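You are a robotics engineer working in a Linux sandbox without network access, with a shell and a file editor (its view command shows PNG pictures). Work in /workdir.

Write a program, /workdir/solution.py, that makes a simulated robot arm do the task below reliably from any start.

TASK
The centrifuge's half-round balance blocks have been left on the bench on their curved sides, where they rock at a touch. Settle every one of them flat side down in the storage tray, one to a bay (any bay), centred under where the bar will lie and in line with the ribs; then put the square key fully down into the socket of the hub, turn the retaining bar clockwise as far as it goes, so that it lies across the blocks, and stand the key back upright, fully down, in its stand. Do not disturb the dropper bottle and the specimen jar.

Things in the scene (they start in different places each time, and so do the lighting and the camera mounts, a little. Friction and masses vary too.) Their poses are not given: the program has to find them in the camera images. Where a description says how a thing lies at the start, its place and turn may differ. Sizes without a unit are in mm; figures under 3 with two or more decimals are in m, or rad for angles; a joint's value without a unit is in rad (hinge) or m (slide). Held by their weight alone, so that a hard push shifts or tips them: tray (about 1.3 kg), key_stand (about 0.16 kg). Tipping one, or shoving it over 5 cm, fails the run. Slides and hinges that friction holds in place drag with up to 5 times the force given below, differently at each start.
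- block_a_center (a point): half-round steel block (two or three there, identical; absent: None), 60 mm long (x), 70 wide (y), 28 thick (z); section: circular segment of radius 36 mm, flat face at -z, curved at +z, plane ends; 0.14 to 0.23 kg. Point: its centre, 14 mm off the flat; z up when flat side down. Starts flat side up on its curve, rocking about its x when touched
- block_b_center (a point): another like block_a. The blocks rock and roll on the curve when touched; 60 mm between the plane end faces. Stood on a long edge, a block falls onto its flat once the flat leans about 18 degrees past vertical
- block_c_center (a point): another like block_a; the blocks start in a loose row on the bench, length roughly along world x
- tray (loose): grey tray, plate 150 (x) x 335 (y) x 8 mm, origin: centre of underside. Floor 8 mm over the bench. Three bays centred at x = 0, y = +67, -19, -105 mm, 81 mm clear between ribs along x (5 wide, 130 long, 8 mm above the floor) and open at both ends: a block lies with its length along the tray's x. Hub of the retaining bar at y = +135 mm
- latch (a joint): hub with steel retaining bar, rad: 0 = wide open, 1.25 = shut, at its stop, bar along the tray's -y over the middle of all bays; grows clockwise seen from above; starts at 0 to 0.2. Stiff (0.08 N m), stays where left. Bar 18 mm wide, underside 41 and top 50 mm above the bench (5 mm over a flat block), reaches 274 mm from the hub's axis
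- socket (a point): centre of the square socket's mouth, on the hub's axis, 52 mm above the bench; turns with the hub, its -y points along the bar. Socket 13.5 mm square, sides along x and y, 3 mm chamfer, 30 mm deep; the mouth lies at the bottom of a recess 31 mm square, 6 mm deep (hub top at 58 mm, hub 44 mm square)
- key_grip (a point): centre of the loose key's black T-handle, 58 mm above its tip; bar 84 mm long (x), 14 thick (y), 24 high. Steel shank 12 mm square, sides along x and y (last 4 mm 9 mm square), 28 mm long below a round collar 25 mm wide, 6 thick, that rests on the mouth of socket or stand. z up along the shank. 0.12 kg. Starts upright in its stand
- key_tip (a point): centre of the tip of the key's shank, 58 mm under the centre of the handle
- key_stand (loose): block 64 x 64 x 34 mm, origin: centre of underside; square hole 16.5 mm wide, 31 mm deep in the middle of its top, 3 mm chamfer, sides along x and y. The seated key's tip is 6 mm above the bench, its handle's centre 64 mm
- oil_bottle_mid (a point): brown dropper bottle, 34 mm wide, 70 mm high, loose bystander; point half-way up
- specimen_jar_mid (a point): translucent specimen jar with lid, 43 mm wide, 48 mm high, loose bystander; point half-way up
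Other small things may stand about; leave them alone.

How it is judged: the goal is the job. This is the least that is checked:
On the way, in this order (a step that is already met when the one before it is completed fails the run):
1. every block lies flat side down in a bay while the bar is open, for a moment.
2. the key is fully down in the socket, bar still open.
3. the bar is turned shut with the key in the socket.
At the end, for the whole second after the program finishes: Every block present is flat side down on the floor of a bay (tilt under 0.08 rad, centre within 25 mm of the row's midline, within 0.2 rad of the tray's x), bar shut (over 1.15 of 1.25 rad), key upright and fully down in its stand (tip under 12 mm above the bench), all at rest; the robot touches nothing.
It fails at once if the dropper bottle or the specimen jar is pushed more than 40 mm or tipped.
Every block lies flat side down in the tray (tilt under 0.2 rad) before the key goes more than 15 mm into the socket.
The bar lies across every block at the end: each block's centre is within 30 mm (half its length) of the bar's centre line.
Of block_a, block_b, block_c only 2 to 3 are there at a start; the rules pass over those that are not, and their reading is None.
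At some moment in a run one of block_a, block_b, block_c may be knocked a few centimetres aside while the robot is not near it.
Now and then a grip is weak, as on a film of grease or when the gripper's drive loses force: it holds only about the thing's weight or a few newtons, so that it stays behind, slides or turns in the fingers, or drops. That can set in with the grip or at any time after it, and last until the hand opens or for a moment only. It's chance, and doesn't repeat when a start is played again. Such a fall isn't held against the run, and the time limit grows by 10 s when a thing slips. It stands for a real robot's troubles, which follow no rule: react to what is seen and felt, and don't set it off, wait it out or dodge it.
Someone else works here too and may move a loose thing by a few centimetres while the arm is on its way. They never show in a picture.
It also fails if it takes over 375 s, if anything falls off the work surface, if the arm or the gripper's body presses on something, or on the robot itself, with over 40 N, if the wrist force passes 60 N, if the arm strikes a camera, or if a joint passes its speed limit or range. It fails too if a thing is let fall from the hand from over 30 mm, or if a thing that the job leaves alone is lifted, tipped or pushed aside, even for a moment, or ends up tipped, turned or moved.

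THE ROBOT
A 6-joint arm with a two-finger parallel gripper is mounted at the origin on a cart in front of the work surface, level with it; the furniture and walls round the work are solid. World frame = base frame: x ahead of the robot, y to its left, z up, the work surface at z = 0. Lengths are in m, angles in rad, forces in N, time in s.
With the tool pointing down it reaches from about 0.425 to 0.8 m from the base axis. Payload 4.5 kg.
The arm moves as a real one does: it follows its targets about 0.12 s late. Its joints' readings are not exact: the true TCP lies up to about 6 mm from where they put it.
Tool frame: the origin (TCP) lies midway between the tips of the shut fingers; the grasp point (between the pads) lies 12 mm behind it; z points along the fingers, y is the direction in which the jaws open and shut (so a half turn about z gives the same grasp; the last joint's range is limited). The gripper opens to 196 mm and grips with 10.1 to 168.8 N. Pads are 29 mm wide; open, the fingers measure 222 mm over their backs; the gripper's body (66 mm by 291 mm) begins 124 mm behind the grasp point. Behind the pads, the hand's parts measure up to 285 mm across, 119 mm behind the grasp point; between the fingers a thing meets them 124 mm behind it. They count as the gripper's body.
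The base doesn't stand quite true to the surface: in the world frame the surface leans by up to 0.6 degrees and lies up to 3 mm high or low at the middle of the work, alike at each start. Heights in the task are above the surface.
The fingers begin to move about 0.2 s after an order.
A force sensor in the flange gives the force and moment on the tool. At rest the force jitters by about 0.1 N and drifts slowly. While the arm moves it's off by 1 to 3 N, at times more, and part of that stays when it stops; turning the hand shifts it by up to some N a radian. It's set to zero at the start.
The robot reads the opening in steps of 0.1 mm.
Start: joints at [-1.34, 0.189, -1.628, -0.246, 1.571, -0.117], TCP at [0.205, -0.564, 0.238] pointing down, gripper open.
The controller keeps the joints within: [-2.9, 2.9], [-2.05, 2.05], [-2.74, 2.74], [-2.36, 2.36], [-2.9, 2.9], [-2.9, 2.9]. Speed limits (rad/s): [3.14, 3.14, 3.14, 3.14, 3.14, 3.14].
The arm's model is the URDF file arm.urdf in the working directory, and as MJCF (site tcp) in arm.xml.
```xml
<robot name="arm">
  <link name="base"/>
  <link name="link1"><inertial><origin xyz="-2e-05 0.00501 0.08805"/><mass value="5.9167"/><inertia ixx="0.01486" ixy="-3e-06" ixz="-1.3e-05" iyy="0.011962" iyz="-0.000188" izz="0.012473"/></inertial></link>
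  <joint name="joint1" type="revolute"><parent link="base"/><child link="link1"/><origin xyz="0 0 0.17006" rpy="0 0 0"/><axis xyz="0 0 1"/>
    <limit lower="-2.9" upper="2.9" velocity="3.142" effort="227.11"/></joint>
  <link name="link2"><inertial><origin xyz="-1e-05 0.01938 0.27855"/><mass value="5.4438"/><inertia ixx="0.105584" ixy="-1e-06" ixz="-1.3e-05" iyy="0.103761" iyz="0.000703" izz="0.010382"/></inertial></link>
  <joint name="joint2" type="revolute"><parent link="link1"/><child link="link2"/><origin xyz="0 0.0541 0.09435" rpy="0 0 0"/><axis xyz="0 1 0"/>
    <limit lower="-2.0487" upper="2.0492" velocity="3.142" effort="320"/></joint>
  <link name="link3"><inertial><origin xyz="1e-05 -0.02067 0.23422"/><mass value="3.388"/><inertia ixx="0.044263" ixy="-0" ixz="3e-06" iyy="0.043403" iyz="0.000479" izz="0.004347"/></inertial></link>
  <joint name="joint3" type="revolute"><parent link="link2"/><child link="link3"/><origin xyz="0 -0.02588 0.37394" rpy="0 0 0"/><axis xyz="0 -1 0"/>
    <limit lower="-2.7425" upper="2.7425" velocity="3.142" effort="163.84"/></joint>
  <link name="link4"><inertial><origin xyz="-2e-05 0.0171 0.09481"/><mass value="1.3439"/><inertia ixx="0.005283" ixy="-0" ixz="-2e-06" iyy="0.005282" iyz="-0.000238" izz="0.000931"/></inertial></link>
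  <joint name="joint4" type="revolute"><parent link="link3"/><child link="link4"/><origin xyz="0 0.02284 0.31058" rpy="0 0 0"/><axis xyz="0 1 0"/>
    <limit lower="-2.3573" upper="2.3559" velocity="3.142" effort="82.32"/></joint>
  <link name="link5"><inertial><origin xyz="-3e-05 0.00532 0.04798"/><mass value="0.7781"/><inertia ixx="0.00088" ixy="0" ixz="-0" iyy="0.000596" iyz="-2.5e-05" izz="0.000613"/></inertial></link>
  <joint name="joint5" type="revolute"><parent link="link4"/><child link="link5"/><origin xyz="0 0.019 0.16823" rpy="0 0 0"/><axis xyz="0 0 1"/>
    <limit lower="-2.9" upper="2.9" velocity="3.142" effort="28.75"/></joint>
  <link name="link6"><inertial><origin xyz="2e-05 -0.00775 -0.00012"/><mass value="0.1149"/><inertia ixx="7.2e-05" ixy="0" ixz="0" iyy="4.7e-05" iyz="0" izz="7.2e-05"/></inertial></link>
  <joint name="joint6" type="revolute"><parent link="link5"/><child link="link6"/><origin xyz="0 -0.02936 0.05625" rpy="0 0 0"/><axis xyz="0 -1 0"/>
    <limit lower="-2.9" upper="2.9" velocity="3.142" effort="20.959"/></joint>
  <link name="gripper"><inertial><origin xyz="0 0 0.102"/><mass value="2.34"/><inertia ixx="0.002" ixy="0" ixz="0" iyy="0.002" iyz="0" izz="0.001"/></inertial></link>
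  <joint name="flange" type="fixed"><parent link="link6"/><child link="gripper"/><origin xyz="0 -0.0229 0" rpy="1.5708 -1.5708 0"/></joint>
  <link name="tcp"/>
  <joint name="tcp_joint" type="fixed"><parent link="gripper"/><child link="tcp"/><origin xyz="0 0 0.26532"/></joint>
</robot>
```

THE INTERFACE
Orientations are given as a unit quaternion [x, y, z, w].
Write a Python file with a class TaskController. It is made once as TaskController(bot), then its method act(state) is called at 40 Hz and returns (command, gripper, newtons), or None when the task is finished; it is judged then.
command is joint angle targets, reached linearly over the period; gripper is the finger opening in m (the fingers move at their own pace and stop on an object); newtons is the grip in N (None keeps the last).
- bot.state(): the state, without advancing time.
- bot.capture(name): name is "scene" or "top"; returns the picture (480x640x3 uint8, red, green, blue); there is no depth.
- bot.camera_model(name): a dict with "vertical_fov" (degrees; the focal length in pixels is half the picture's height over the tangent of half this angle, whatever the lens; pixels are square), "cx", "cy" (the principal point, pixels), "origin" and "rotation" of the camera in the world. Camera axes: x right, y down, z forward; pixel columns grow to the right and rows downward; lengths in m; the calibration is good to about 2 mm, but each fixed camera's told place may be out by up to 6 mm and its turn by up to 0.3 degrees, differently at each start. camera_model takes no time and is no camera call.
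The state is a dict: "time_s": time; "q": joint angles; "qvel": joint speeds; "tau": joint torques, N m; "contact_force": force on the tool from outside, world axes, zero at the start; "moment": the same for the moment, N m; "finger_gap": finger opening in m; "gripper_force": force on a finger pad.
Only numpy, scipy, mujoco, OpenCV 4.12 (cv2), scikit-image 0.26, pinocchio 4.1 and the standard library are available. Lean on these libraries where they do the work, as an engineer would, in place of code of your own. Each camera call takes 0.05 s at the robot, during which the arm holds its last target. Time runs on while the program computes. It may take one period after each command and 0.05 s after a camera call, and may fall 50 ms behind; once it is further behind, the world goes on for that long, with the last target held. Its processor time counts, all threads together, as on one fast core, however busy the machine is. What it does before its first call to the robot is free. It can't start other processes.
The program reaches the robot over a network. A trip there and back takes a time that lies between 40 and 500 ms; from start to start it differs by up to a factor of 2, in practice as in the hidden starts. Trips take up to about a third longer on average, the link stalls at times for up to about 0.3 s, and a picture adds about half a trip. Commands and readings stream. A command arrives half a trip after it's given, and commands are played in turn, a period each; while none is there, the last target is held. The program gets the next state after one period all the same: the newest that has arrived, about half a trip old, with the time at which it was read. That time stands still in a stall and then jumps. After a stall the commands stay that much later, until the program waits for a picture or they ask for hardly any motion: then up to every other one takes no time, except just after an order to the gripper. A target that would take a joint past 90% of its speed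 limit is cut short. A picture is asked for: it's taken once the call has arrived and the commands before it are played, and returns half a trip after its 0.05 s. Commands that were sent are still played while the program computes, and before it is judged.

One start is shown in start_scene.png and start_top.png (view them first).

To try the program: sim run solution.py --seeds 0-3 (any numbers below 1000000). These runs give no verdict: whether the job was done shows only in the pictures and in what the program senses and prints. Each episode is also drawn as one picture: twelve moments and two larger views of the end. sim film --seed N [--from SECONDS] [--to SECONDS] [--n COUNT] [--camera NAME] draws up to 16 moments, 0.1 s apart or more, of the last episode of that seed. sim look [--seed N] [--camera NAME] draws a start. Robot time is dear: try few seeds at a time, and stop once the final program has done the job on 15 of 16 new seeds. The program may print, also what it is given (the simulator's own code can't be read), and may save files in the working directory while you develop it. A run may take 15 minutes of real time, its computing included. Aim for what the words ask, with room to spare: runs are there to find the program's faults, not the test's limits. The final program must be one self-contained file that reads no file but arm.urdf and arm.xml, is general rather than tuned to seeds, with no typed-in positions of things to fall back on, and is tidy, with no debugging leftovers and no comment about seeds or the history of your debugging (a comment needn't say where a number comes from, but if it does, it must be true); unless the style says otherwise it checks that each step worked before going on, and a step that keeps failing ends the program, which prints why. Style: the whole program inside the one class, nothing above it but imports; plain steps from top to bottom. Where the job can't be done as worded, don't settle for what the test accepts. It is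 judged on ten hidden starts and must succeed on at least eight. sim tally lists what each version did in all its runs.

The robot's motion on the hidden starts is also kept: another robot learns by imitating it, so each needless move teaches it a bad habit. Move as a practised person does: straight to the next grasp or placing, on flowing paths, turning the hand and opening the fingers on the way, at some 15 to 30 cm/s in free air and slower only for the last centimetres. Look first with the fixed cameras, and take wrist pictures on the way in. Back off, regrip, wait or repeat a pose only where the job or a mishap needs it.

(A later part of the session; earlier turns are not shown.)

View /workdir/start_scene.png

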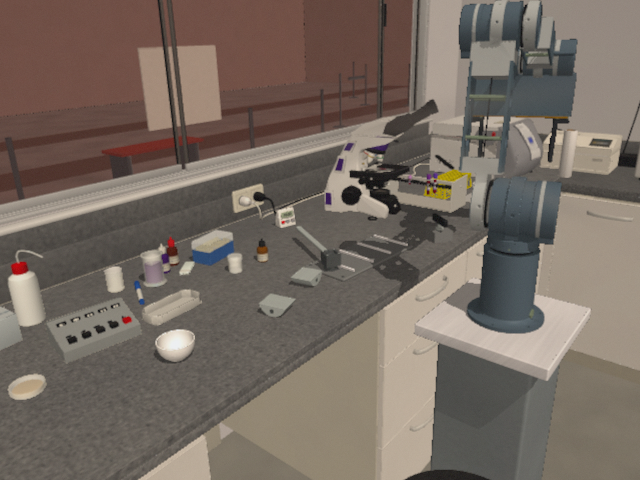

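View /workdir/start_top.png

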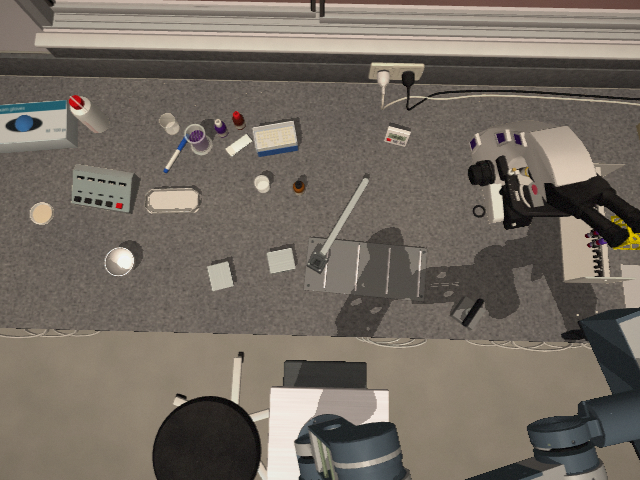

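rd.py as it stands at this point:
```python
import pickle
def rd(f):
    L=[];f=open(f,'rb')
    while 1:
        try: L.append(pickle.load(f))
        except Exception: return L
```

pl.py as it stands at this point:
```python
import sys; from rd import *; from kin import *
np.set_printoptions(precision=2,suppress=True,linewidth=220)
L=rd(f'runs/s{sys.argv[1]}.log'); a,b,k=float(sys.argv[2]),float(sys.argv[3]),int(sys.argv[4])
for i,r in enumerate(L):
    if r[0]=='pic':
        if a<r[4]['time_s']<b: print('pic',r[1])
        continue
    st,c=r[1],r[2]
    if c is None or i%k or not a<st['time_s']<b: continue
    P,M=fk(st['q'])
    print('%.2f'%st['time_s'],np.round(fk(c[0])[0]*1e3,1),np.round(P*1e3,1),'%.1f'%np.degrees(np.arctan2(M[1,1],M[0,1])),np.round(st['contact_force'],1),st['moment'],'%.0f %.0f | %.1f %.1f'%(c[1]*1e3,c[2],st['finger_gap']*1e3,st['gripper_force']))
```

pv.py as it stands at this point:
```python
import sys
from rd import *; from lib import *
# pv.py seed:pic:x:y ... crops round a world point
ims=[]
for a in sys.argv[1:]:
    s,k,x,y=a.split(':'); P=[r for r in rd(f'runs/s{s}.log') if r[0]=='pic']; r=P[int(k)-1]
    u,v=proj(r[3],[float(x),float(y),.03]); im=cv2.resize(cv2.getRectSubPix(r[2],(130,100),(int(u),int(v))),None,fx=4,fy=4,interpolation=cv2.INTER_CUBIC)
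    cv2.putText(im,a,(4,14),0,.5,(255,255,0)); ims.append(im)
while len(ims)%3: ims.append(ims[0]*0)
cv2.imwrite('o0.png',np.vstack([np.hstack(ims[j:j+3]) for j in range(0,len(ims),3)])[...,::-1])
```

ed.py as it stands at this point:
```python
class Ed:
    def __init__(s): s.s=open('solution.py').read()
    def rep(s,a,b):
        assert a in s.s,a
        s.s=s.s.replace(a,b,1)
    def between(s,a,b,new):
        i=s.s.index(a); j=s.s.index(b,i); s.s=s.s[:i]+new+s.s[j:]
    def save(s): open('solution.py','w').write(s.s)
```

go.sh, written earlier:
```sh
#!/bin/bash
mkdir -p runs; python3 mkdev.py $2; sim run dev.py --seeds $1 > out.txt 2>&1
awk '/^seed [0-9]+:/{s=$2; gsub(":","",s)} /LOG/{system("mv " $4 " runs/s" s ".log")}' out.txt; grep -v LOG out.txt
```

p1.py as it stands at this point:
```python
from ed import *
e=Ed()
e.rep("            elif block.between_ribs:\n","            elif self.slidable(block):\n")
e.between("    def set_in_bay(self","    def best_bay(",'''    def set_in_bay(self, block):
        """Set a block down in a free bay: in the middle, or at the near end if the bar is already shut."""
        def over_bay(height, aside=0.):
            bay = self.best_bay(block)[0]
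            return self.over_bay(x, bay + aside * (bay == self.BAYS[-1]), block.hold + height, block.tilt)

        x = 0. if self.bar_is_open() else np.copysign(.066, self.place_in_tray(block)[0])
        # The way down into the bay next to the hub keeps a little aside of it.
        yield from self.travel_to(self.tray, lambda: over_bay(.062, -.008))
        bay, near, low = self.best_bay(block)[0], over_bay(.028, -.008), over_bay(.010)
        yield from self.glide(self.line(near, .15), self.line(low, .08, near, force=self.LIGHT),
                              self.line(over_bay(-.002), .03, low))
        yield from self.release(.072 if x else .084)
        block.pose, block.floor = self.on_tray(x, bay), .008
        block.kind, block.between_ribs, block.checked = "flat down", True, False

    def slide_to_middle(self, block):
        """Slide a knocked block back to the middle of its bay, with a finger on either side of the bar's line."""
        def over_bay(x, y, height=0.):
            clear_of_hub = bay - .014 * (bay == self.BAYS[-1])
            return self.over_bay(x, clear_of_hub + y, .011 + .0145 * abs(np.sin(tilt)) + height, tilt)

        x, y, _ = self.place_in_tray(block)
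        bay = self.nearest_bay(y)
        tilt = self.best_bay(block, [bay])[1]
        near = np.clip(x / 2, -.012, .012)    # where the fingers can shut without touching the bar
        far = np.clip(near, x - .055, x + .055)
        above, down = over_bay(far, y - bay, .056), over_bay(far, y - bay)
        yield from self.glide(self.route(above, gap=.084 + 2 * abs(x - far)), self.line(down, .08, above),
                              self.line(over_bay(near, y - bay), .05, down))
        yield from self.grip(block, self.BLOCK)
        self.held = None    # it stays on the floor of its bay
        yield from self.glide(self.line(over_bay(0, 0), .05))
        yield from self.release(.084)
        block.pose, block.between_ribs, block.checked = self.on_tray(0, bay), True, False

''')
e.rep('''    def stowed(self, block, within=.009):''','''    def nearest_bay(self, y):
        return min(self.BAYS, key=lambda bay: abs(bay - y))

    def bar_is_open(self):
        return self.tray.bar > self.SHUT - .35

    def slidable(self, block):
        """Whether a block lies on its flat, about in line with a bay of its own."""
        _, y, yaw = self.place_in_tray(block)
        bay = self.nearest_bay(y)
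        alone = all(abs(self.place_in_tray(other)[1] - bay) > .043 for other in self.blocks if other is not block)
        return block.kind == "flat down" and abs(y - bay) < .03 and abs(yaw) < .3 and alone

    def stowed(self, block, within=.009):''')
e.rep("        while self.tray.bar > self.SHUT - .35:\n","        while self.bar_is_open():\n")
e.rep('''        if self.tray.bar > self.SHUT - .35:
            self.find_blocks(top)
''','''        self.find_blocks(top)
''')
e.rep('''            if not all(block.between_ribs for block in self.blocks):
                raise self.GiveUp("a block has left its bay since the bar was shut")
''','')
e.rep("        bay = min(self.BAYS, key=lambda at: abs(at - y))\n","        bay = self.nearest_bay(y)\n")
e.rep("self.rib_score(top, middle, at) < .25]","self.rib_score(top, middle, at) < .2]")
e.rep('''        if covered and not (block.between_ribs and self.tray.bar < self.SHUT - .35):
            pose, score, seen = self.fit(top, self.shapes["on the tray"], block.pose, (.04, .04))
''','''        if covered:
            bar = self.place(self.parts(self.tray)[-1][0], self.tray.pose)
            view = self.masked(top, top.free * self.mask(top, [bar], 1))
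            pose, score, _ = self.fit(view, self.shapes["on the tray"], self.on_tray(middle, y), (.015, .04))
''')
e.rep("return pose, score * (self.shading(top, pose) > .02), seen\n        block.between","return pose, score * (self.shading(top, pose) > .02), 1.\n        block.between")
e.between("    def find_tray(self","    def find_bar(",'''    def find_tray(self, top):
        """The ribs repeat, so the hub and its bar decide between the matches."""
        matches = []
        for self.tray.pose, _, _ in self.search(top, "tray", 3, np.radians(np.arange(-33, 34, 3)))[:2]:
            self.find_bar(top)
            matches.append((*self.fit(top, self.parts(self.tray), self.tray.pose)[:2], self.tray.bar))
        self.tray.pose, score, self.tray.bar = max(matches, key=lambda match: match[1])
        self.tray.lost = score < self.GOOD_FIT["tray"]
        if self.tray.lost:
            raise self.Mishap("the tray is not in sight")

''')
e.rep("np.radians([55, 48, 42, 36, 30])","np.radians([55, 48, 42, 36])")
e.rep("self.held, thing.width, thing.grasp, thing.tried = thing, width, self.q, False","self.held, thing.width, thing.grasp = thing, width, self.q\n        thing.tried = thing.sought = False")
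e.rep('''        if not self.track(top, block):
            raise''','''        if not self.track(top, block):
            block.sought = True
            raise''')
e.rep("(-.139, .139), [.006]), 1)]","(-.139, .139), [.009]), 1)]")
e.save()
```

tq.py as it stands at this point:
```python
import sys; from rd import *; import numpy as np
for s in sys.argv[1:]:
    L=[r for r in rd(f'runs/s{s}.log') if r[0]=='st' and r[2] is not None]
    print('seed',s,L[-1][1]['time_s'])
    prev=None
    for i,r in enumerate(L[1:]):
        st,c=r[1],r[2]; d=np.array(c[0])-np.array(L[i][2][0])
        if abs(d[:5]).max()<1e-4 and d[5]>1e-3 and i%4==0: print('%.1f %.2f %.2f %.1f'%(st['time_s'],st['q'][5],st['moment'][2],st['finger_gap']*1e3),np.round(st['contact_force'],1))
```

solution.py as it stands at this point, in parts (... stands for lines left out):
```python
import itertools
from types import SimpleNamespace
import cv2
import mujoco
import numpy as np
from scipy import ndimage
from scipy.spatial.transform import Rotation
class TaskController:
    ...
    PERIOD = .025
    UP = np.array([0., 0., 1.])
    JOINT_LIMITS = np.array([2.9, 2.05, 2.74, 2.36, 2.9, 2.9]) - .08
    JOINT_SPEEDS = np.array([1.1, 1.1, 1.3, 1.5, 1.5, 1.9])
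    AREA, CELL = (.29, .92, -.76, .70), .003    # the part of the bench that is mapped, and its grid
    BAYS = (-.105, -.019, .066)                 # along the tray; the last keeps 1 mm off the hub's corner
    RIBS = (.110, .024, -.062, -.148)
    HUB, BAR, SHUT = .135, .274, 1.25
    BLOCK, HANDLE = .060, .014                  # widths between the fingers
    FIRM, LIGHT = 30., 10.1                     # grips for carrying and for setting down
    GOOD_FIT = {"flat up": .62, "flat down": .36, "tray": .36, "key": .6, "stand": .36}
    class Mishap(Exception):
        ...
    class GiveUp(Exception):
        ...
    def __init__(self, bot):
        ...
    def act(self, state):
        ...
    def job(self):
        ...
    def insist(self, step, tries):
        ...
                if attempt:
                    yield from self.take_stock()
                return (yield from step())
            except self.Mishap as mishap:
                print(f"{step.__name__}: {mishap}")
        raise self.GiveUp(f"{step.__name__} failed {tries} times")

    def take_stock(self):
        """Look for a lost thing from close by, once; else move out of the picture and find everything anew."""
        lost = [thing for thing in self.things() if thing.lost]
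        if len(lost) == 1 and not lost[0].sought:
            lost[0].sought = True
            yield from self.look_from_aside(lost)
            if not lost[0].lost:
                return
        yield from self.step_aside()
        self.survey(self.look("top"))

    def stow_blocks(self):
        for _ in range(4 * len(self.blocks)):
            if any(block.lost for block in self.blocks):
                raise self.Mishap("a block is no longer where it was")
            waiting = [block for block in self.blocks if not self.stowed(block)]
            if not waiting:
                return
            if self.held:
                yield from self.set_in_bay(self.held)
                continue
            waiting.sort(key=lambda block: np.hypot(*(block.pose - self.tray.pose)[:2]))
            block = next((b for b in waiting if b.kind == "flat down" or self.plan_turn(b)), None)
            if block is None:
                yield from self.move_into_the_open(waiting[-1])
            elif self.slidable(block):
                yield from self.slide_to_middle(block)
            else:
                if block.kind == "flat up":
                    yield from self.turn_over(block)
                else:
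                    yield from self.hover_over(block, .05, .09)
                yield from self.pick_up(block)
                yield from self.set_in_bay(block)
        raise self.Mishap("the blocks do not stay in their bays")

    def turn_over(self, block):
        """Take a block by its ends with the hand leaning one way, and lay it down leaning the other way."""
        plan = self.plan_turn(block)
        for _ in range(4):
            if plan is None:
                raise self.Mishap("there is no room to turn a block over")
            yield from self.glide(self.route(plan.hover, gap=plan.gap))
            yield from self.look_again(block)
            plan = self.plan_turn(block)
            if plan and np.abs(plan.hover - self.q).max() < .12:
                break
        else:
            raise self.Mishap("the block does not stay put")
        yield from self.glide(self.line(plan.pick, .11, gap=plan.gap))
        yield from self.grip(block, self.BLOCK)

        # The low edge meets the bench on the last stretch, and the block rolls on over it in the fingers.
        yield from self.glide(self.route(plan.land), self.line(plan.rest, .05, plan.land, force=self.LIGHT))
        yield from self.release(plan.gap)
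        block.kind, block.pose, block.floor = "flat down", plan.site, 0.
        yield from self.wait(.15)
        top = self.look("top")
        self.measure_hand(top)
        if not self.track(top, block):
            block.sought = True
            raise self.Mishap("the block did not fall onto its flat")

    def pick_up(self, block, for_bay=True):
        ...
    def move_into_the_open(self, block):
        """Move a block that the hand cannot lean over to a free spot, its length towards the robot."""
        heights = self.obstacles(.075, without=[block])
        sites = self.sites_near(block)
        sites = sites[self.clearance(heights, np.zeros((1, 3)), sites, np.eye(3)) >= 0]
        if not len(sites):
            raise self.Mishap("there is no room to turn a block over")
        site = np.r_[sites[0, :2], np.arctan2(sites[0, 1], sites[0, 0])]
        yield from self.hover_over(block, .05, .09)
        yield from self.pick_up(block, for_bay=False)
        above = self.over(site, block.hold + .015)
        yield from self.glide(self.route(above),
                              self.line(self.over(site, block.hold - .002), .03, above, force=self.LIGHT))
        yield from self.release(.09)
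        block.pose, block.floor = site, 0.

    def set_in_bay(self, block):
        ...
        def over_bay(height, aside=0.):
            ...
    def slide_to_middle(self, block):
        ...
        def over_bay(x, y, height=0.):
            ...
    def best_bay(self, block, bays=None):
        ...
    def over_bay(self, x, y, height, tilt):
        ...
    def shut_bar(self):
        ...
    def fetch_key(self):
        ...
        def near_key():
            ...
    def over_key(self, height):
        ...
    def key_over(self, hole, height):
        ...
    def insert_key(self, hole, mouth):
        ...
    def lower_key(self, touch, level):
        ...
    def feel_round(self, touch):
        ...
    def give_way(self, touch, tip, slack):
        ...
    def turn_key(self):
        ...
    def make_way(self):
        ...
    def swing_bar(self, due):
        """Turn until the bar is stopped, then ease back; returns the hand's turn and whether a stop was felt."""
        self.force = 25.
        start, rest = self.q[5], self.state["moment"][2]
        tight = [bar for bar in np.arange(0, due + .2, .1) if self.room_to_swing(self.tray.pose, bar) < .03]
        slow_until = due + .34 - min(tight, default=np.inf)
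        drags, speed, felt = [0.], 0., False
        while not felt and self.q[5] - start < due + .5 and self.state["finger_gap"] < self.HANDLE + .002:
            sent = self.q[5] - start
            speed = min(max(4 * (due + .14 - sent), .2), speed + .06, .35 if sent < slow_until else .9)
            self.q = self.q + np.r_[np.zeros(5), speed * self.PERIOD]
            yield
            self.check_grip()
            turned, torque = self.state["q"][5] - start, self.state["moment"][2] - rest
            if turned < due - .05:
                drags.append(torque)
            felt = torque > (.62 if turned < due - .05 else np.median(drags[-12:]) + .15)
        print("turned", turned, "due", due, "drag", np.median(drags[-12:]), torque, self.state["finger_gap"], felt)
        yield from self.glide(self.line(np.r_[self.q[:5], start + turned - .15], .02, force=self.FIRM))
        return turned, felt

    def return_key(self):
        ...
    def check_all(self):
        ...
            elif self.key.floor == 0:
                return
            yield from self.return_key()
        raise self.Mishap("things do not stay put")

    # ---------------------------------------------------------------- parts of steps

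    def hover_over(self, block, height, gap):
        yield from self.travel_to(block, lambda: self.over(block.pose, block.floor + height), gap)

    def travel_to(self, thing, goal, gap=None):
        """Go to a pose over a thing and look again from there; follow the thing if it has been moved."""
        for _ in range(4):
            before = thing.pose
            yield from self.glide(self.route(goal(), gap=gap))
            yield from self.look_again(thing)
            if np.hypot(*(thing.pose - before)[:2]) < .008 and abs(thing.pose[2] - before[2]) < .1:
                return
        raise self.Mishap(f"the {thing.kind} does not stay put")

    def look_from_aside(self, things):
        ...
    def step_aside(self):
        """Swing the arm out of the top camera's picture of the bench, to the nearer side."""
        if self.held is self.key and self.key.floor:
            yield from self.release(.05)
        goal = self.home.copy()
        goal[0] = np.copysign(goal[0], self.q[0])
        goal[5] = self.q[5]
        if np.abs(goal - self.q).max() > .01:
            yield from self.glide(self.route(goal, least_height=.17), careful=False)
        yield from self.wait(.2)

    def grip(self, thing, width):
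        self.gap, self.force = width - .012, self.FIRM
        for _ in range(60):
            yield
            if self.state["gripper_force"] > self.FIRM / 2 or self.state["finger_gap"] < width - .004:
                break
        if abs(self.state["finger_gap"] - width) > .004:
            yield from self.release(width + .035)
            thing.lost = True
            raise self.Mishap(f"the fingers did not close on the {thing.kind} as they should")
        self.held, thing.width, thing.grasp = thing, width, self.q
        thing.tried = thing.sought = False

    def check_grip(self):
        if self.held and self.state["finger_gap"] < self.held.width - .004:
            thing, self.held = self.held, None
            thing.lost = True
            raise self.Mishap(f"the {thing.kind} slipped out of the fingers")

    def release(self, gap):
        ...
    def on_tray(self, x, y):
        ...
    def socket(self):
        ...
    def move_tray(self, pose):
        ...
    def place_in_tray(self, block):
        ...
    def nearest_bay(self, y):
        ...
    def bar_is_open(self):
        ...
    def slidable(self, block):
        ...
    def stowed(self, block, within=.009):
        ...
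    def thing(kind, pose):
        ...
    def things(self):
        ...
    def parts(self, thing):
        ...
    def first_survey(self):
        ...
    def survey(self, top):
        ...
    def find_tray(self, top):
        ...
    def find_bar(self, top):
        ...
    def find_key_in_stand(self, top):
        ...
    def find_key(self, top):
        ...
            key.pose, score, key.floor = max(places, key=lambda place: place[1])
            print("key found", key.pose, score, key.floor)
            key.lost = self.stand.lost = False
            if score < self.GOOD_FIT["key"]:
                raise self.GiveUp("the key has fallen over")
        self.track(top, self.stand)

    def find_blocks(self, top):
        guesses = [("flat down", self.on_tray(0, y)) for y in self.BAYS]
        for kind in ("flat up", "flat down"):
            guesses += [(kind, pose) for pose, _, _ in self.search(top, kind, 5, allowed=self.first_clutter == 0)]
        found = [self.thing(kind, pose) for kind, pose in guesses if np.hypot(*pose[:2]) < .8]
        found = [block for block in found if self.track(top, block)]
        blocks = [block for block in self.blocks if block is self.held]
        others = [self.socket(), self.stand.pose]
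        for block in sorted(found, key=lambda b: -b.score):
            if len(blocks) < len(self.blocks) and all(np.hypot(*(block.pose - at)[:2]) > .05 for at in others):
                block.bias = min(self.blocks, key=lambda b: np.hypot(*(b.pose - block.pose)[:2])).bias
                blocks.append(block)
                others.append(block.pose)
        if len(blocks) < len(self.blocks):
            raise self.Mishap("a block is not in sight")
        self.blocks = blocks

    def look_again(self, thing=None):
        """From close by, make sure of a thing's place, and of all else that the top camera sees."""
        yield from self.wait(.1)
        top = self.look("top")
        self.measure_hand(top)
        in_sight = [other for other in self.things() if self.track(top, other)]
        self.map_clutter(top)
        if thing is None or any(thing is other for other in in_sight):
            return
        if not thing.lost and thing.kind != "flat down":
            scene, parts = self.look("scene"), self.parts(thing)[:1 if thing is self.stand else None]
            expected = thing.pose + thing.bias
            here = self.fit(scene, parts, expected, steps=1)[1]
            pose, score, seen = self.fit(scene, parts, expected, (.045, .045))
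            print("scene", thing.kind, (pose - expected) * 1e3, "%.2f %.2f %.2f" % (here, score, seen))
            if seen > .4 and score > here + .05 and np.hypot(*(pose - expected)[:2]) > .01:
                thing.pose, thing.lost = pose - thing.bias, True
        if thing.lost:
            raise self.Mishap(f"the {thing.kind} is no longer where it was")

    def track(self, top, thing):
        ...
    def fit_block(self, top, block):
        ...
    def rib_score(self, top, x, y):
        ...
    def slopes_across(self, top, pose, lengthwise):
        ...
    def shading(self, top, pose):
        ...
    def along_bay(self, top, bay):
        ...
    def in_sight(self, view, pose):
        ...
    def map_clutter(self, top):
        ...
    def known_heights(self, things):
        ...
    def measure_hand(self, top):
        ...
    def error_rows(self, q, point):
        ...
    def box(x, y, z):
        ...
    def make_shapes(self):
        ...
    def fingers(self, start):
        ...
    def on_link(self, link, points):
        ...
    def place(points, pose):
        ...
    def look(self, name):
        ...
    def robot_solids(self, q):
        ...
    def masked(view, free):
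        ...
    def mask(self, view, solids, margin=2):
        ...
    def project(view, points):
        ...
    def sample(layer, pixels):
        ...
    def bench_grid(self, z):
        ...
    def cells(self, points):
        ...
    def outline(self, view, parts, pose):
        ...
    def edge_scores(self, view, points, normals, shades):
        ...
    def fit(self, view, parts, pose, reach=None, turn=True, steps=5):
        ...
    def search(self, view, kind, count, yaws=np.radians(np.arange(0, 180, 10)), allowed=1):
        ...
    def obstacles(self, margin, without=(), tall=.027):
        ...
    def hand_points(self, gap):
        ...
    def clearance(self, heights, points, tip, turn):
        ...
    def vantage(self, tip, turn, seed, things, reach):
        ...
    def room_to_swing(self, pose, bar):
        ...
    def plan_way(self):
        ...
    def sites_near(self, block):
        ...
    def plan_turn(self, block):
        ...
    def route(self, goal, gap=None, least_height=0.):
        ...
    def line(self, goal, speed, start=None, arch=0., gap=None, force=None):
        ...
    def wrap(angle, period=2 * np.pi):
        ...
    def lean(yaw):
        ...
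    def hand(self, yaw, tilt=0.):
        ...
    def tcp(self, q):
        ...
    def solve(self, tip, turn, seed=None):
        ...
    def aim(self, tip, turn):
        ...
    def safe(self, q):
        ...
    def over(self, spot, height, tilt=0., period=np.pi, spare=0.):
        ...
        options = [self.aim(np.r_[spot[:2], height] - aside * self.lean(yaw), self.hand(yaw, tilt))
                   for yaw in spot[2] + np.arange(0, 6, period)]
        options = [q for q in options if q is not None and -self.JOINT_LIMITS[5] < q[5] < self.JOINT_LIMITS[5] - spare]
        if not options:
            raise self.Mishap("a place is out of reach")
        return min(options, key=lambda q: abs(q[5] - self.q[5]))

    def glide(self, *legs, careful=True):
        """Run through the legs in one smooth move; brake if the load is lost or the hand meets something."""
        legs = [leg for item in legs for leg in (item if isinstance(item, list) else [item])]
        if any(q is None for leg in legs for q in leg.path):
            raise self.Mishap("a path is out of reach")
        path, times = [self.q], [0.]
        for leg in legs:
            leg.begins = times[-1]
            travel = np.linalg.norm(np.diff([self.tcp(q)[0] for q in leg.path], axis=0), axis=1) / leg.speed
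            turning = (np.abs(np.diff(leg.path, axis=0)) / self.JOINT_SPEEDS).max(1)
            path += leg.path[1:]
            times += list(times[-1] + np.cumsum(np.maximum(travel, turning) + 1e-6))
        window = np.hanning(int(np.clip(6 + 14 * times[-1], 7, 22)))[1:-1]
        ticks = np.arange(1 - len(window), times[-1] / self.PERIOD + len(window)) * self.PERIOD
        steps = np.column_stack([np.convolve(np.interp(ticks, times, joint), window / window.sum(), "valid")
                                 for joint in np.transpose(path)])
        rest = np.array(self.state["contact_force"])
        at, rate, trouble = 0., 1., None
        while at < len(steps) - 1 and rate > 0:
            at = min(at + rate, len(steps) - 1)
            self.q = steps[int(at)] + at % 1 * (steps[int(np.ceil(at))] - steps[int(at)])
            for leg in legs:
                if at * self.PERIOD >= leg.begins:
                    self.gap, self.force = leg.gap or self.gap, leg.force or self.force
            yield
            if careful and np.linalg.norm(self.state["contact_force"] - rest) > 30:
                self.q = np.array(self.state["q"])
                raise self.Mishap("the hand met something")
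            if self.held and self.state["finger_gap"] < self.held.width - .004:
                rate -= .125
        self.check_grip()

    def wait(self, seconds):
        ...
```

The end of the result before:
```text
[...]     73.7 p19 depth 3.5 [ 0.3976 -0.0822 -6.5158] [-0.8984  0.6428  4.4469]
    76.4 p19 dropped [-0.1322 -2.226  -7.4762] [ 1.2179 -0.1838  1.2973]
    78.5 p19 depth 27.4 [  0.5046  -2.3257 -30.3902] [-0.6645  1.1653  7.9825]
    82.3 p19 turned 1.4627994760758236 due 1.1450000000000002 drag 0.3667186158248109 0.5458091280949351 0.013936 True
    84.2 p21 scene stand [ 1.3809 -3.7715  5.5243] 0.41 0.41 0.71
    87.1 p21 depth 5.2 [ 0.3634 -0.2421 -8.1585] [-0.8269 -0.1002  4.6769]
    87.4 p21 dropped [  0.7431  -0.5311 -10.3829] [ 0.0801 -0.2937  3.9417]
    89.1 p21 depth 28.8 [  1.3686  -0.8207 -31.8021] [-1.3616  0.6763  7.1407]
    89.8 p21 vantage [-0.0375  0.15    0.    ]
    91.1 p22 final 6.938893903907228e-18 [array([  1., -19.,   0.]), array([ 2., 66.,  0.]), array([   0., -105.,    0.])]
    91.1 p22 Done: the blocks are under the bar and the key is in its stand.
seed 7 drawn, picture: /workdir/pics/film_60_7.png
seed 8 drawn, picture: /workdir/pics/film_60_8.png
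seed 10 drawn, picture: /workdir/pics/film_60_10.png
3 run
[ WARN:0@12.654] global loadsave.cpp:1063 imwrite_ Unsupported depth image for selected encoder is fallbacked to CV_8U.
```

```bash
cd /workdir && sed -n '/^seed 10: ran/,$p' out.txt | awk '$1<31' | cut -c1-150; python3 - <<'E'
from rd import *; import numpy as np
L=[r[1] for r in rd('runs/s10.log') if r[0]=='st']
print(sorted({(round(s['time_s'],1)) for s in L if np.linalg.norm(s['contact_force'])>25}))
E
python3 pl.py 10 8.6 10.2 3;python3 pl.py 10 19 21.5 4; python3 pv.py 10:1:0.5:0.1 10:4:0.5:0.1 10:5:0.5:0.1 10:6:0.5:0.1 10:7:0.5:0.1 10:8:0.5:0.1
```

View /workdir/o0.png

```text
    0.0 p0 LOG runs/r29849533.log
    0.0 p2 plan [55. 63.] 0.084 [0.6218 0.0715 0.3491] [0.5918 0.1515 0.1131] 0.9538171259296622 1.772299480246037
    0.0 p2 plan [55. 63.] 0.084 [0.6218 0.0715 0.3491] [0.5918 0.1515 0.1131] 0.9538171259296622 1.772299480246037
    0.0 p2 route 0.000 0.24 0.000
    4.8 p3    hand False [1.5 5.5] [1.5 5.5] 0.70 0.62
    4.8 p3    track tray [-2.4703  0.4209  5.9086] 0.65 0.45
    4.8 p3    track flat up [ 0.   -0.25  0.  ] 0.71 1.00
    4.8 p3    track flat up [ 0.  -0.5  0. ] 0.69 0.77
    4.8 p3    track flat up [ 0.     -0.5    -5.5887] 0.70 1.00
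    4.8 p3 plan [55. 63.] 0.084 [0.6218 0.071  0.3491] [0.5918 0.151  0.1131] 0.9440066605439372 1.7608076694568144
    6.7 p3 route 0.027 0.06 0.000
    10.1 p4    hand False [0.7173 7.8479] [-0.75  4.  ] 0.74 0.63
    10.1 p4 stow_blocks: the block did not fall onto its flat
    10.1 p4 route 0.149 0.24 0.000
    14.8 p5 key found [ 0.4795 -0.1479 -0.0124] 0.7683785861483077 0.0
    14.8 p5    track flat down [-50.4956   7.1552   0.    ] 0.00 1.00
    14.8 p5    ribs [0.024, -0.062] inf
    14.8 p5    track flat down [-97.1042  34.011  133.8903] 0.00 1.00
    14.8 p5    track flat down [-50.4956   7.1552   0.    ] 0.00 1.00
    14.8 p5    track flat up [0. 0. 0.] 0.71 1.00
    14.8 p5    track flat up [0. 0. 0.] 0.70 1.00
    14.8 p5    track flat down [0. 0. 0.] 0.00 1.00
    14.8 p5    track flat down [0. 0. 0.] 0.00 1.00
    14.8 p5    track flat down [ 0.     -0.25   -5.5788] 0.00 1.00
    14.8 p5    track flat down [0. 0. 0.] 0.52 1.00
    14.8 p5 route 0.000 0.24 0.000
    19.2 p6    hand True [3.3785 6.4072] [2.   1.25] 0.72 0.52
    19.2 p6    track tray [0. 0. 0.] 0.59 1.00
    19.2 p6    track key [0. 0. 0.] 0.77 1.00
    19.2 p6    track flat up [0. 0. 0.] 0.70 1.00
    20.7 p6 stow_blocks: the fingers did not close on the flat down as they should
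    20.7 p6 vantage [-0.0375  0.1125  0.    ]
    20.7 p6 route 0.001 0.13 0.000
    21.1 p6 stow_blocks: the hand met something
    21.1 p6 route 0.147 0.24 0.000
    25.3 p7 key found [ 0.4795 -0.1479 -0.0124] 0.7688933567309307 0.0
    25.3 p7    track flat down [-50.4956   7.1552   0.    ] 0.00 1.00
    25.3 p7    ribs [0.024, -0.062] inf
    25.3 p7    track flat down [-97.2751  34.0406 133.8903] 0.00 1.00
    25.3 p7    ribs [0.024] inf
    25.3 p7    track flat down [-100.6747    2.4292  128.3116] 0.17 1.00
    25.3 p7    track flat up [0.     0.     5.5887] 0.71 1.00
    25.3 p7    track flat up [0. 0. 0.] 0.70 1.00
    25.3 p7    track flat up [0. 0. 0.] 0.00 1.00
    25.3 p7    track flat down [0. 0. 0.] 0.00 1.00
    25.3 p7    track flat down [0. 0. 0.] 0.00 1.00
    25.3 p7    track flat down [ -0.25    -0.25   -11.1575] 0.00 1.00
    25.3 p7    track flat down [0. 0. 0.] 0.53 1.00
    25.3 p7 route 0.000 0.24 0.000
    29.9 p8    hand True [3.3246 4.5656] [ 1.   -1.75] 0.74 0.53
    29.9 p8    track tray [ 0.2797 -0.0791 -1.9695] 0.60 0.93
    29.9 p8    track key [0. 0. 0.] 0.77 1.00
    29.9 p8    track flat up [0. 0. 0.] 0.70 1.00
3 run
[20.1, 20.2, 20.3, 20.4, 20.5, 20.6, 20.7, 20.8, 20.9, 21.0, 21.1]
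8.68 [630.9  37.7  41.3] [629.9  48.6  50.8] -162.5 [-0.6 -0.7 -1.4] [2.33 0.47 0.04] 48 10 | 60.0 10.1
8.74 [630.1  39.9  38.5] [631.6  44.6  49.7] -162.0 [-1.1 -1.  -2.8] [2.43 0.62 0.05] 48 10 | 60.0 10.1
8.82 [629.1  42.4  35.9] [632.5  40.7  47.8] -161.3 [-0.3 -1.  -3.4] [2.53 0.79 0.03] 48 10 | 60.0 10.1
8.88 [628.2  44.9  33.3] [632.4  38.9  46.1] -160.8 [-1.2 -1.3 -2.5] [2.57 0.89 0.01] 48 10 | 60.0 10.1
8.96 [627.3  47.5  30.7] [631.7  38.   43.6] -160.4 [-0.9 -1.9 -2.5] [ 2.6   0.97 -0.  ] 48 10 | 60.0 10.1
9.03 [626.4  50.   28.1] [630.9  38.5  41.2] -160.2 [ 0.2 -2.1 -1.8] [2.62 0.98 0.03] 48 10 | 60.0 10.1
9.12 [625.5  52.5  25.6] [629.9  40.6  38.1] -160.1 [ 1.  -2.3 -2. ] [2.6  0.97 0.09] 48 10 | 60.0 10.1
9.20 [624.7  54.5  23.5] [629.   42.8  35.9] -160.0 [ 0.5 -2.2 -2. ] [2.54 0.95 0.08] 48 10 | 60.0 10.1
9.27 [624.2  56.   22. ] [628.3  45.   33.7] -160.0 [ 0.4 -2.8 -1.7] [2.56 0.96 0.09] 48 10 | 60.0 10.1
9.32 [623.9  56.8  21.2] [627.7  46.6  32. ] -160.0 [ 0.8 -2.9 -2.8] [2.56 0.96 0.08] 48 10 | 60.0 10.1
9.43 [623.8  57.   20.9] [626.4  50.2  28.3] -160.0 [ 0.4 -2.8 -1.3] [2.58 0.98 0.07] 48 10 | 60.0 10.1
9.47 [623.8  57.   20.9] [626.1  51.6  27.3] -160.0 [-0.2 -3.8  2.6] [ 1.18  0.56 -0.19] 48 10 | 59.9 10.1
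9.57 [623.8  57.   20.9] [625.9  54.   25.9] -160.0 [-1.6 -2.4  7. ] [ 0.44  0.34 -0.4 ] 84 10 | 59.9 10.1
9.64 [623.8  57.   20.9] [625.5  55.6  24.7] -160.0 [-1.5 -0.8  7.2] [ 0.42  0.32 -0.33] 84 10 | 59.9 10.1
9.72 [623.8  57.   20.9] [625.2  56.5  23.9] -159.9 [-1.5 -1.1  7.6] [ 0.46  0.35 -0.36] 84 10 | 59.9 10.1
9.79 [623.8  57.   20.9] [625.1  56.9  23.6] -159.9 [-1.  -1.4  7.3] [ 0.55  0.34 -0.24] 84 10 | 59.9 10.1
9.86 [623.8  57.   20.9] [625.1  57.   23.5] -159.9 [-1.7 -1.3  7.6] [ 0.42  0.36 -0.36] 84 10 | 59.9 10.1
9.94 [623.8  57.   20.9] [624.8  57.2  22.7] -160.0 [ 0.1 -2.3  0.6] [2.19 0.82 0.09] 84 10 | 62.4 0.0
10.03 [623.8  57.   20.9] [624.2  57.3  21.5] -160.0 [ 0.4 -2.2 -0.3] [2.23 0.86 0.07] 84 10 | 76.6 0.0
10.09 [623.8  57.   20.9] [624.2  57.3  21.3] -160.0 [ 0.1 -1.9  0.3] [2.21 0.84 0.07] 84 10 | 82.3 0.0
19.12 [622.  65.  50.] [609.9  77.1  56.6] -157.7 [ 0.5 -1.6 -0.9] [-0.18 -0.17 -0.01] 90 10 | 90.0 0.0
pic top
19.19 [622.   65.   49.9] [616.2  70.5  53.1] -158.3 [ 0.3 -1.2 -1.5] [-0.18 -0.15  0.  ] 90 10 | 90.0 0.0
19.63 [622.   64.8  45.1] [622.   65.4  50.2] -158.7 [-0.4  0.  -0.1] [-0.01 -0.01  0.01] 90 10 | 90.0 0.0
19.73 [622.   64.5  33.5] [622.   65.3  50.1] -158.7 [-0.1  0.2  0. ] [-0.02 -0.02  0.  ] 90 10 | 90.0 0.0
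19.82 [622.   64.3  21.5] [622.2  65.2  49.8] -158.7 [-0.6  0.2  1.2] [-0.01  0.06 -0.01] 90 10 | 90.0 0.0
19.93 [622.   64.2  12.3] [623.4  64.9  46. ] -158.7 [-0.1 -0.8  2.3] [ 0.01 -0.03  0.01] 90 10 | 90.0 0.0
20.03 [621.9  64.2  11. ] [622.7  64.6  34.7] -158.7 [-0.5 -1.2  0.5] [0.   0.03 0.01] 90 10 | 90.0 0.0
20.12 [621.9  64.2  11. ] [622.6  64.4  24.5] -158.7 [-20.7   1.3  40. ] [0.51 1.89 0.14] 95 30 | 89.9 27.5
20.23 [621.9  64.2  11. ] [630.2  64.2  23.1] -158.7 [-12.9  -1.2  55.4] [0.14 0.25 0.01] 95 30 | 89.9 26.3
20.33 [621.9  64.2  11. ] [632.5  64.1  22.7] -158.7 [-12.3  -1.1  57.6] [ 0.13  0.1  -0.02] 95 30 | 89.9 27.2
20.40 [621.9  64.2  11. ] [632.9  64.1  22.6] -158.7 [-13.6  -1.2  58.1] [ 0.13  0.2  -0.01] 95 30 | 89.9 27.5
20.54 [621.9  64.2  11. ] [633.5  64.7  22.7] -158.7 [-14.6  -1.9  59.7] [-0.1   0.49 -0.04] 95 30 | 82.7 28.4
20.63 [621.9  64.2  11. ] [633.3  63.4  22.5] -158.7 [-12.7  -3.9  56.9] [-0.56 -0.01 -0.17] 95 30 | 92.6 26.5
20.71 [621.8  64.8  12.7] [633.3  63.3  22.5] -158.7 [-12.6  -3.8  56.9] [-0.59 -0.05 -0.18] 95 30 | 94.5 26.4
20.84 [620.   70.5  23.8] [633.3  63.2  22.5] -158.7 [-12.9  -3.7  56.7] [-0.55 -0.05 -0.18] 95 30 | 94.9 26.4
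20.93 [615.7  83.9  43.7] [633.3  63.2  22.5] -158.7 [-13.1  -3.8  56.7] [-0.55 -0.06 -0.17] 95 30 | 94.9 26.4
21.03 [610.1 100.7  64. ] [632.9  63.2  22.8] -158.7 [ 8.9 -3.5 36.4] [-0.55 -4.61 -0.27] 95 30 | 95.0 16.0
21.13 [632.1  63.6  23.6] [626.1  66.9  24.6] -158.8 [ 2.8 -2.7  4. ] [-0.37 -0.75 -0.04] 95 30 | 95.0 1.9
21.23 [632.2  63.6  27.7] [616.5  77.5  34.3] -158.8 [-1.6 -1.7 -2.4] [-0.13  0.07  0.01] 95 30 | 95.0 0.0
21.34 [632.4  63.6  38.9] [618.4  88.4  49.4] -158.7 [-4.5 13.8 17.8] [1.6  0.46 0.04] 95 30 | 95.0 0.0
21.44 [632.5  63.6  56.5] [628.7  70.5  31.4] -158.7 [ 1.7 -2.4 -6.1] [-0.48 -0.08 -0.02] 95 30 | 95.0 0.0
```

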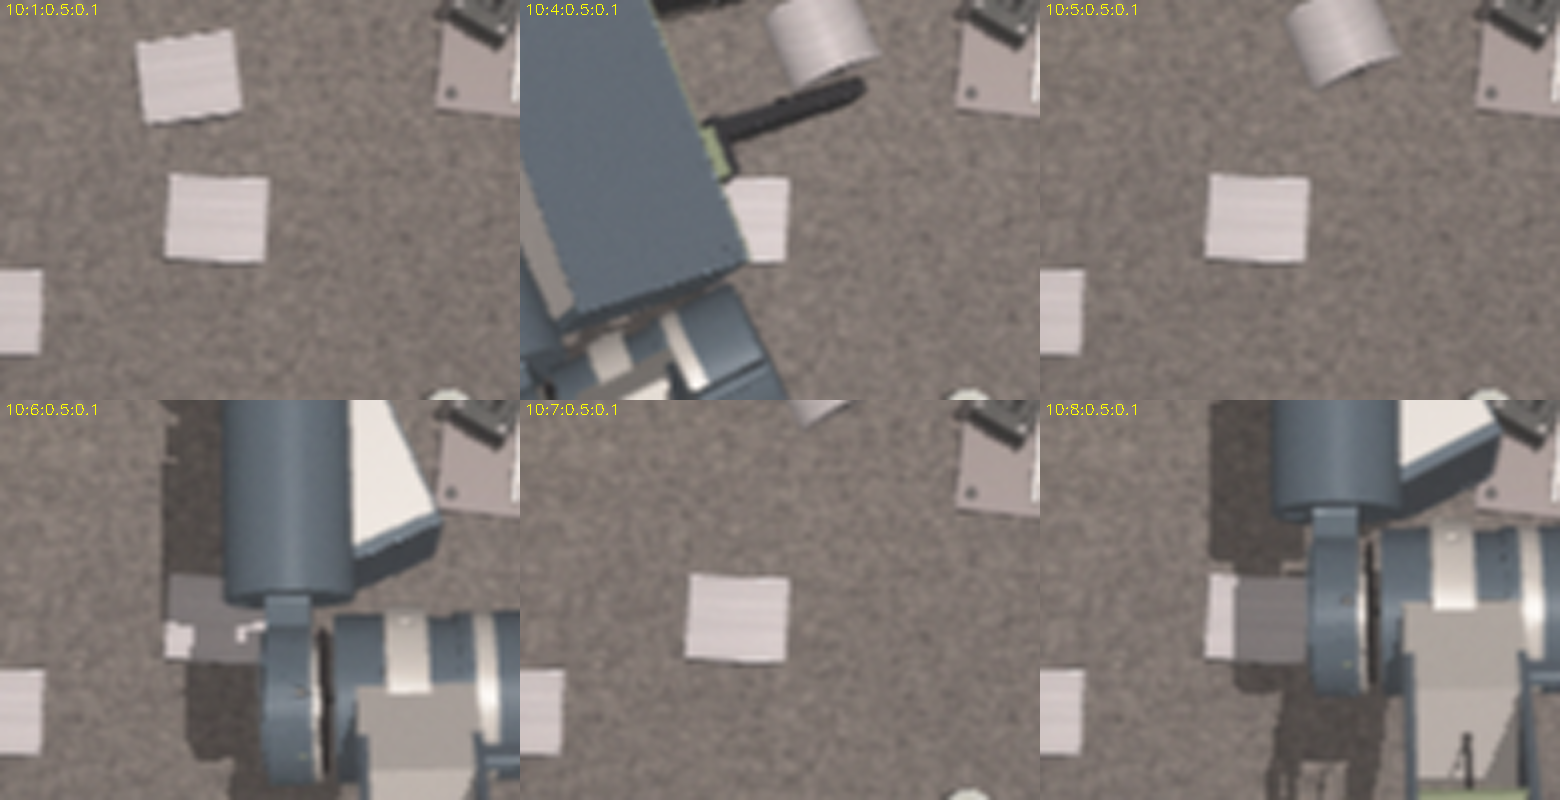

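```bash
cd /workdir && cat > p1.py <<'E'
from ed import *
e=Ed()
e.between("    def take_stock(self):","    def stow_blocks(self):",'''    def take_stock(self):
        """Look for a lost thing from close by, once; else move out of the picture and find everything anew."""
        lost = [thing for thing in self.things() if thing.lost]
        if len(lost) == 1 and not lost[0].sought:
            lost[0].sought = True
            yield from self.look_from_aside(lost)
            if lost[0].lost and lost[0].kind.startswith("flat"):
                self.find_blocks(self.top, lost)
            if not any(thing.lost for thing in self.things()):
                return
        yield from self.step_aside()
        self.survey(self.look("top"))

''')
e.between("    def find_blocks(self","    def look_again(",'''    def find_blocks(self, top, missing):
        """Search for blocks either way up: for all of them anywhere, or for a single one near its last place."""
        guesses = [("flat down", self.on_tray(0, y)) for y in self.BAYS]
        for kind in ("flat up", "flat down"):
            guesses += [(kind, pose) for pose, _, _ in self.search(top, kind, 5, allowed=self.first_clutter == 0)]
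        found = [self.thing(kind, pose) for kind, pose in guesses if np.hypot(*pose[:2]) < .8]
        found = [block for block in found if self.track(top, block)]
        if missing is not self.blocks:
            found = [block for block in found if np.hypot(*(block.pose - missing[0].pose)[:2]) < .12]
        blocks = [block for block in self.blocks if block is self.held or all(block is not b for b in missing)]
        taken = [self.socket(), self.stand.pose] + [block.pose for block in blocks if block is not self.held]
        for block in sorted(found, key=lambda b: -b.score):
            if len(blocks) < len(self.blocks) and all(np.hypot(*(block.pose - at)[:2]) > .05 for at in taken):
                block.bias = min(self.blocks, key=lambda b: np.hypot(*(b.pose - block.pose)[:2])).bias
                block.sought = True
                blocks.append(block)
                taken.append(block.pose)
        if len(blocks) < len(self.blocks):
            raise self.Mishap("a block is not in sight")
        self.blocks = blocks
        self.map_clutter(top)

''')
e.rep("                block.sought = True\n                blocks.append","                block.sought = missing is not self.blocks\n                blocks.append")
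e.rep("        self.find_blocks(top)\n        self.map_clutter(top)\n","        self.find_blocks(top, self.blocks)\n")
e.rep('''        if not thing.lost and thing.kind != "flat down":
''','''        if thing.kind == "flat down":
            thing.lost = True
        elif not thing.lost:
''')
e.rep('''                thing.pose, thing.lost = pose - thing.bias, True
''','''                thing.pose, thing.lost = pose - thing.bias, True
            elif thing.kind in ("flat up", "key"):    # nothing is reached for unseen
                thing.lost = seen < .4 or here < .25
''')
e.rep('''            raise self.Mishap(f"the {thing.kind} is no longer where it was")''','''            raise self.Mishap(f"the {thing.kind} is not seen where it was")''')
e.between("    def hover_over(self","    def travel_to(",'''    def hover_over(self, block):
        """Bring the open hand over a block. One that lies on its flat is looked at from beside it, on the way."""
        def over(height):
            return self.over(block.pose, block.floor + height)

        if block.kind == "flat up":
            yield from self.travel_to(block, lambda: over(.05), .09)
            return
        yield from self.travel_to(block, lambda: self.vantage(*self.tcp(over(.1)), over(.1), [block], .2), .09)
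        yield from self.glide(self.route(over(.05)))

''')
e.s=e.s.replace("self.hover_over(block, .05, .09)","self.hover_over(block)")
e.rep("        yield from self.release(plan.gap)\n","        yield from self.release(.1)\n")
e.rep('''        if not self.track(top, block):
            block.sought = True
''','''        if not self.track(top, block):
            block.lost = True
''')
e.rep('''        self.gap, self.force = width - .012, self.FIRM
        for _ in range(60):
            yield
''','''        self.gap, self.force, rest = width - .012, self.FIRM, self.state["contact_force"]
        for _ in range(60):
            yield
            self.check_push(rest)
''')
e.rep('''    def check_grip(self):''','''    def check_push(self, rest):
        if np.linalg.norm(self.state["contact_force"]) > np.linalg.norm(rest) + 25:
            self.q = np.array(self.state["q"])
            raise self.Mishap("the hand met something")

    def check_grip(self):''')
e.rep('''            if careful and np.linalg.norm(self.state["contact_force"] - rest) > 30:
                self.q = np.array(self.state["q"])
                raise self.Mishap("the hand met something")
''','''            self.check_push(rest)
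''')
e.rep("def glide(self, *legs, careful=True):","def glide(self, *legs):")
e.rep(", careful=False)",")")
e.rep("(.62 if turned","(.7 if turned")
e.save()
E
python3 p1.py; python3 - <<'E'
from rd import *; import numpy as np
for s in (0,5,6,7,8,9,13):
    L=[r[1] for r in rd(f'runs/s{s}.log') if r[0]=='st']
    F=np.array([np.linalg.norm(x['contact_force']) for x in L]); T=np.array([x['time_s'] for x in L])
    print(s,sorted({int(t) for t in T[F>18]}),F.max())
E
./go.sh 11,12,14 | grep -vE "route|shading|plan|track (flat|key|stand|tray)|hand [TF]"
```

```text
0 [9, 10, 11, 12, 47, 59] 22.42239574951769
5 [40, 43, 47, 60] 21.56371264434847
6 [10, 25, 63, 65, 66, 69, 70, 82] 28.469840606639526
7 [44, 45, 49, 50, 60] 26.40233057951474
8 [51, 52, 56, 57, 67] 27.717223798319107
9 [15, 16, 30, 82] 20.0758125605737
13 [44, 45, 69, 73, 83, 84] 20.692741653877253
seed 11: ran (61.03 s, 2.64 s of it while the program computed)
  peaks (forces smoothed over 0.04 s; joint_speed as a share of its limit): {'wrist_N': 9.77, 'joint_speed': 0.6}; upsets: ['block_b knocked at 35.0 s']
  printed:
    33.4 p8 vantage [0. 0. 0.]
    35.1 p10 scene key [  1.2704   4.3556 -70.4567] 0.77 0.78 0.30
    35.1 p10 shut_bar: the key is not seen where it was
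    35.1 p10 vantage [-0.075  0.     0.   ]
    41.0 p11 vantage [0. 0. 0.]
    42.7 p13 scene key [  0.7704   5.6056 -88.0709] 0.77 0.77 0.30
    42.7 p13 shut_bar: the key is not seen where it was
    45.5 p14 key found [ 0.3335 -0.4025  0.3549] 0.8024150971378861 0.0
    45.5 p14 vantage [0. 0. 0.]
    48.0 p16 scene key [  0.813    4.5426 -52.8425] 0.77 0.77 0.28
    48.0 p16 shut_bar: the key is not seen where it was
    50.7 p17 key found [ 0.3335 -0.4025  0.3549] 0.8003767714797195 0.0
    50.7 p17 vantage [0. 0. 0.]
    53.2 p19 scene key [  0.563    5.5426 -58.7139] 0.77 0.77 0.28
    53.2 p19 shut_bar: the key is not seen where it was
    56.3 p20 key found [ 0.3335 -0.4025  0.3549] 0.801357624912019 0.0
    56.3 p20    ribs [-0.062] inf
    56.3 p20 vantage [0. 0. 0.]
    58.8 p22 scene key [  2.063    2.7926 -23.4856] 0.77 0.77 0.28
    58.8 p22 shut_bar: the key is not seen where it was
    58.8 p22 Stopped: shut_bar failed 5 times
seed 12: ran (76.4 s, 0.68 s of it while the program computed)
  peaks (forces smoothed over 0.04 s; joint_speed as a share of its limit): {'wrist_N': 19.05, 'joint_speed': 0.6}; upsets: ['block_a knocked at 18.3 s']
  printed:
    4.9 p4 scene flat up [-0.25    0.25   39.3159] 0.73 0.73 1.00
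    50.3 p12 vantage [0. 0. 0.]
    52.4 p14 scene key [ 0.75   -1.25    5.8714] 0.78 0.78 0.54
    59.1 p15 depth 2.6 [ 0.3527 -0.0862 -5.5709] [-0.8411 -0.6702  4.502 ]
    59.5 p15 dropped [ 0.6846 -0.218  -7.8903] [ 1.2748 -1.4527  2.9829]
    61.4 p15 depth 26.4 [  1.6968  -0.2477 -29.4142] [-2.6752  0.1198  8.1984]
    65.0 p15 turned 1.493995328162114 due 1.1800000000000002 drag 0.43579621311279637 0.6060842415090264 0.013936 True
    67.7 p17 scene stand [-2.1092  5.3966  5.5243] 0.58 0.58 0.60
    72.7 p17 depth 30.2 [  0.5285  -0.5931 -33.2328] [-0.4512  1.3369  7.4934]
    73.5 p17 vantage [-0.075 -0.075  0.   ]
    74.6 p18 final 6.938893903907228e-18 [array([  1., -19.,   0.]), array([   1., -105.,    0.]), array([ 2., 66.,  0.])]
    74.6 p18 Done: the blocks are under the bar and the key is in its stand.
seed 14: ran (67.78 s, 1.72 s of it while the program computed)
  peaks (forces smoothed over 0.04 s; joint_speed as a share of its limit): {'wrist_N': 21.69, 'joint_speed': 0.6}; upsets: ['block_c knocked at 49.2 s']
  printed:
    33.2 p8 vantage [0. 0. 0.]
    35.0 p10 scene key [ 0.     -0.5    17.6142] 0.64 0.64 0.78
    38.3 p12 scene tray [ 0.75   -0.25    4.9707] 0.33 0.33 0.86
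    43.2 p12 depth 28.4 [  0.3367  -0.1587 -31.3979] [-4.5512  0.6757  7.0244]
    46.5 p12 turned 1.376739506335972 due 1.1300000000000001 drag 0.17610365244949186 0.33021365770855543 0.013936 True
    48.0 p14 scene stand [-6.3729  9.3662 55.2427] 0.48 0.50 0.86
    52.8 p14 depth 28.3 [  0.6258  -0.1481 -31.2984] [-2.2616  0.6967  6.4903]
    53.5 p14 vantage [0.   0.15 0.  ]
    54.8 p15 final 6.938893903907228e-18 [array([   0., -105.,    0.]), array([-30., -19.,   0.])]
    59.6 p15 vantage [-0.225  -0.0375  0.    ]
    61.3 p16    ribs [-0.062] -0.00654016344458664
    61.3 p16 final 6.938893903907228e-18 [array([   0., -105.,    0.]), array([  0., -19.,   0.])]
    61.3 p16 check_all: something is no longer where it was
    61.3 p16 vantage [0. 0. 0.]
    62.1 p17    ribs [-0.062] 0.03448989374276368
    62.1 p17    ribs [-0.062] 0.03448989374276368
    62.1 p17 check_all: a block is not in sight
    64.7 p18 key found [ 0.4725 -0.0272  2.1238] 0.7777982297803183 0.0
    64.7 p18 vantage [0. 0. 0.]
    66.0 p19 final 6.938893903907228e-18 [array([   0., -105.,    0.]), array([ -1., -19.,   0.])]
    66.0 p19 Done: the blocks are under the bar and the key is in its stand.
seed 11 drawn, picture: /workdir/pics/film_63_11.png
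seed 12 drawn, picture: /workdir/pics/film_63_12.png
seed 14 drawn, picture: /workdir/pics/film_63_14.png
3 run
```

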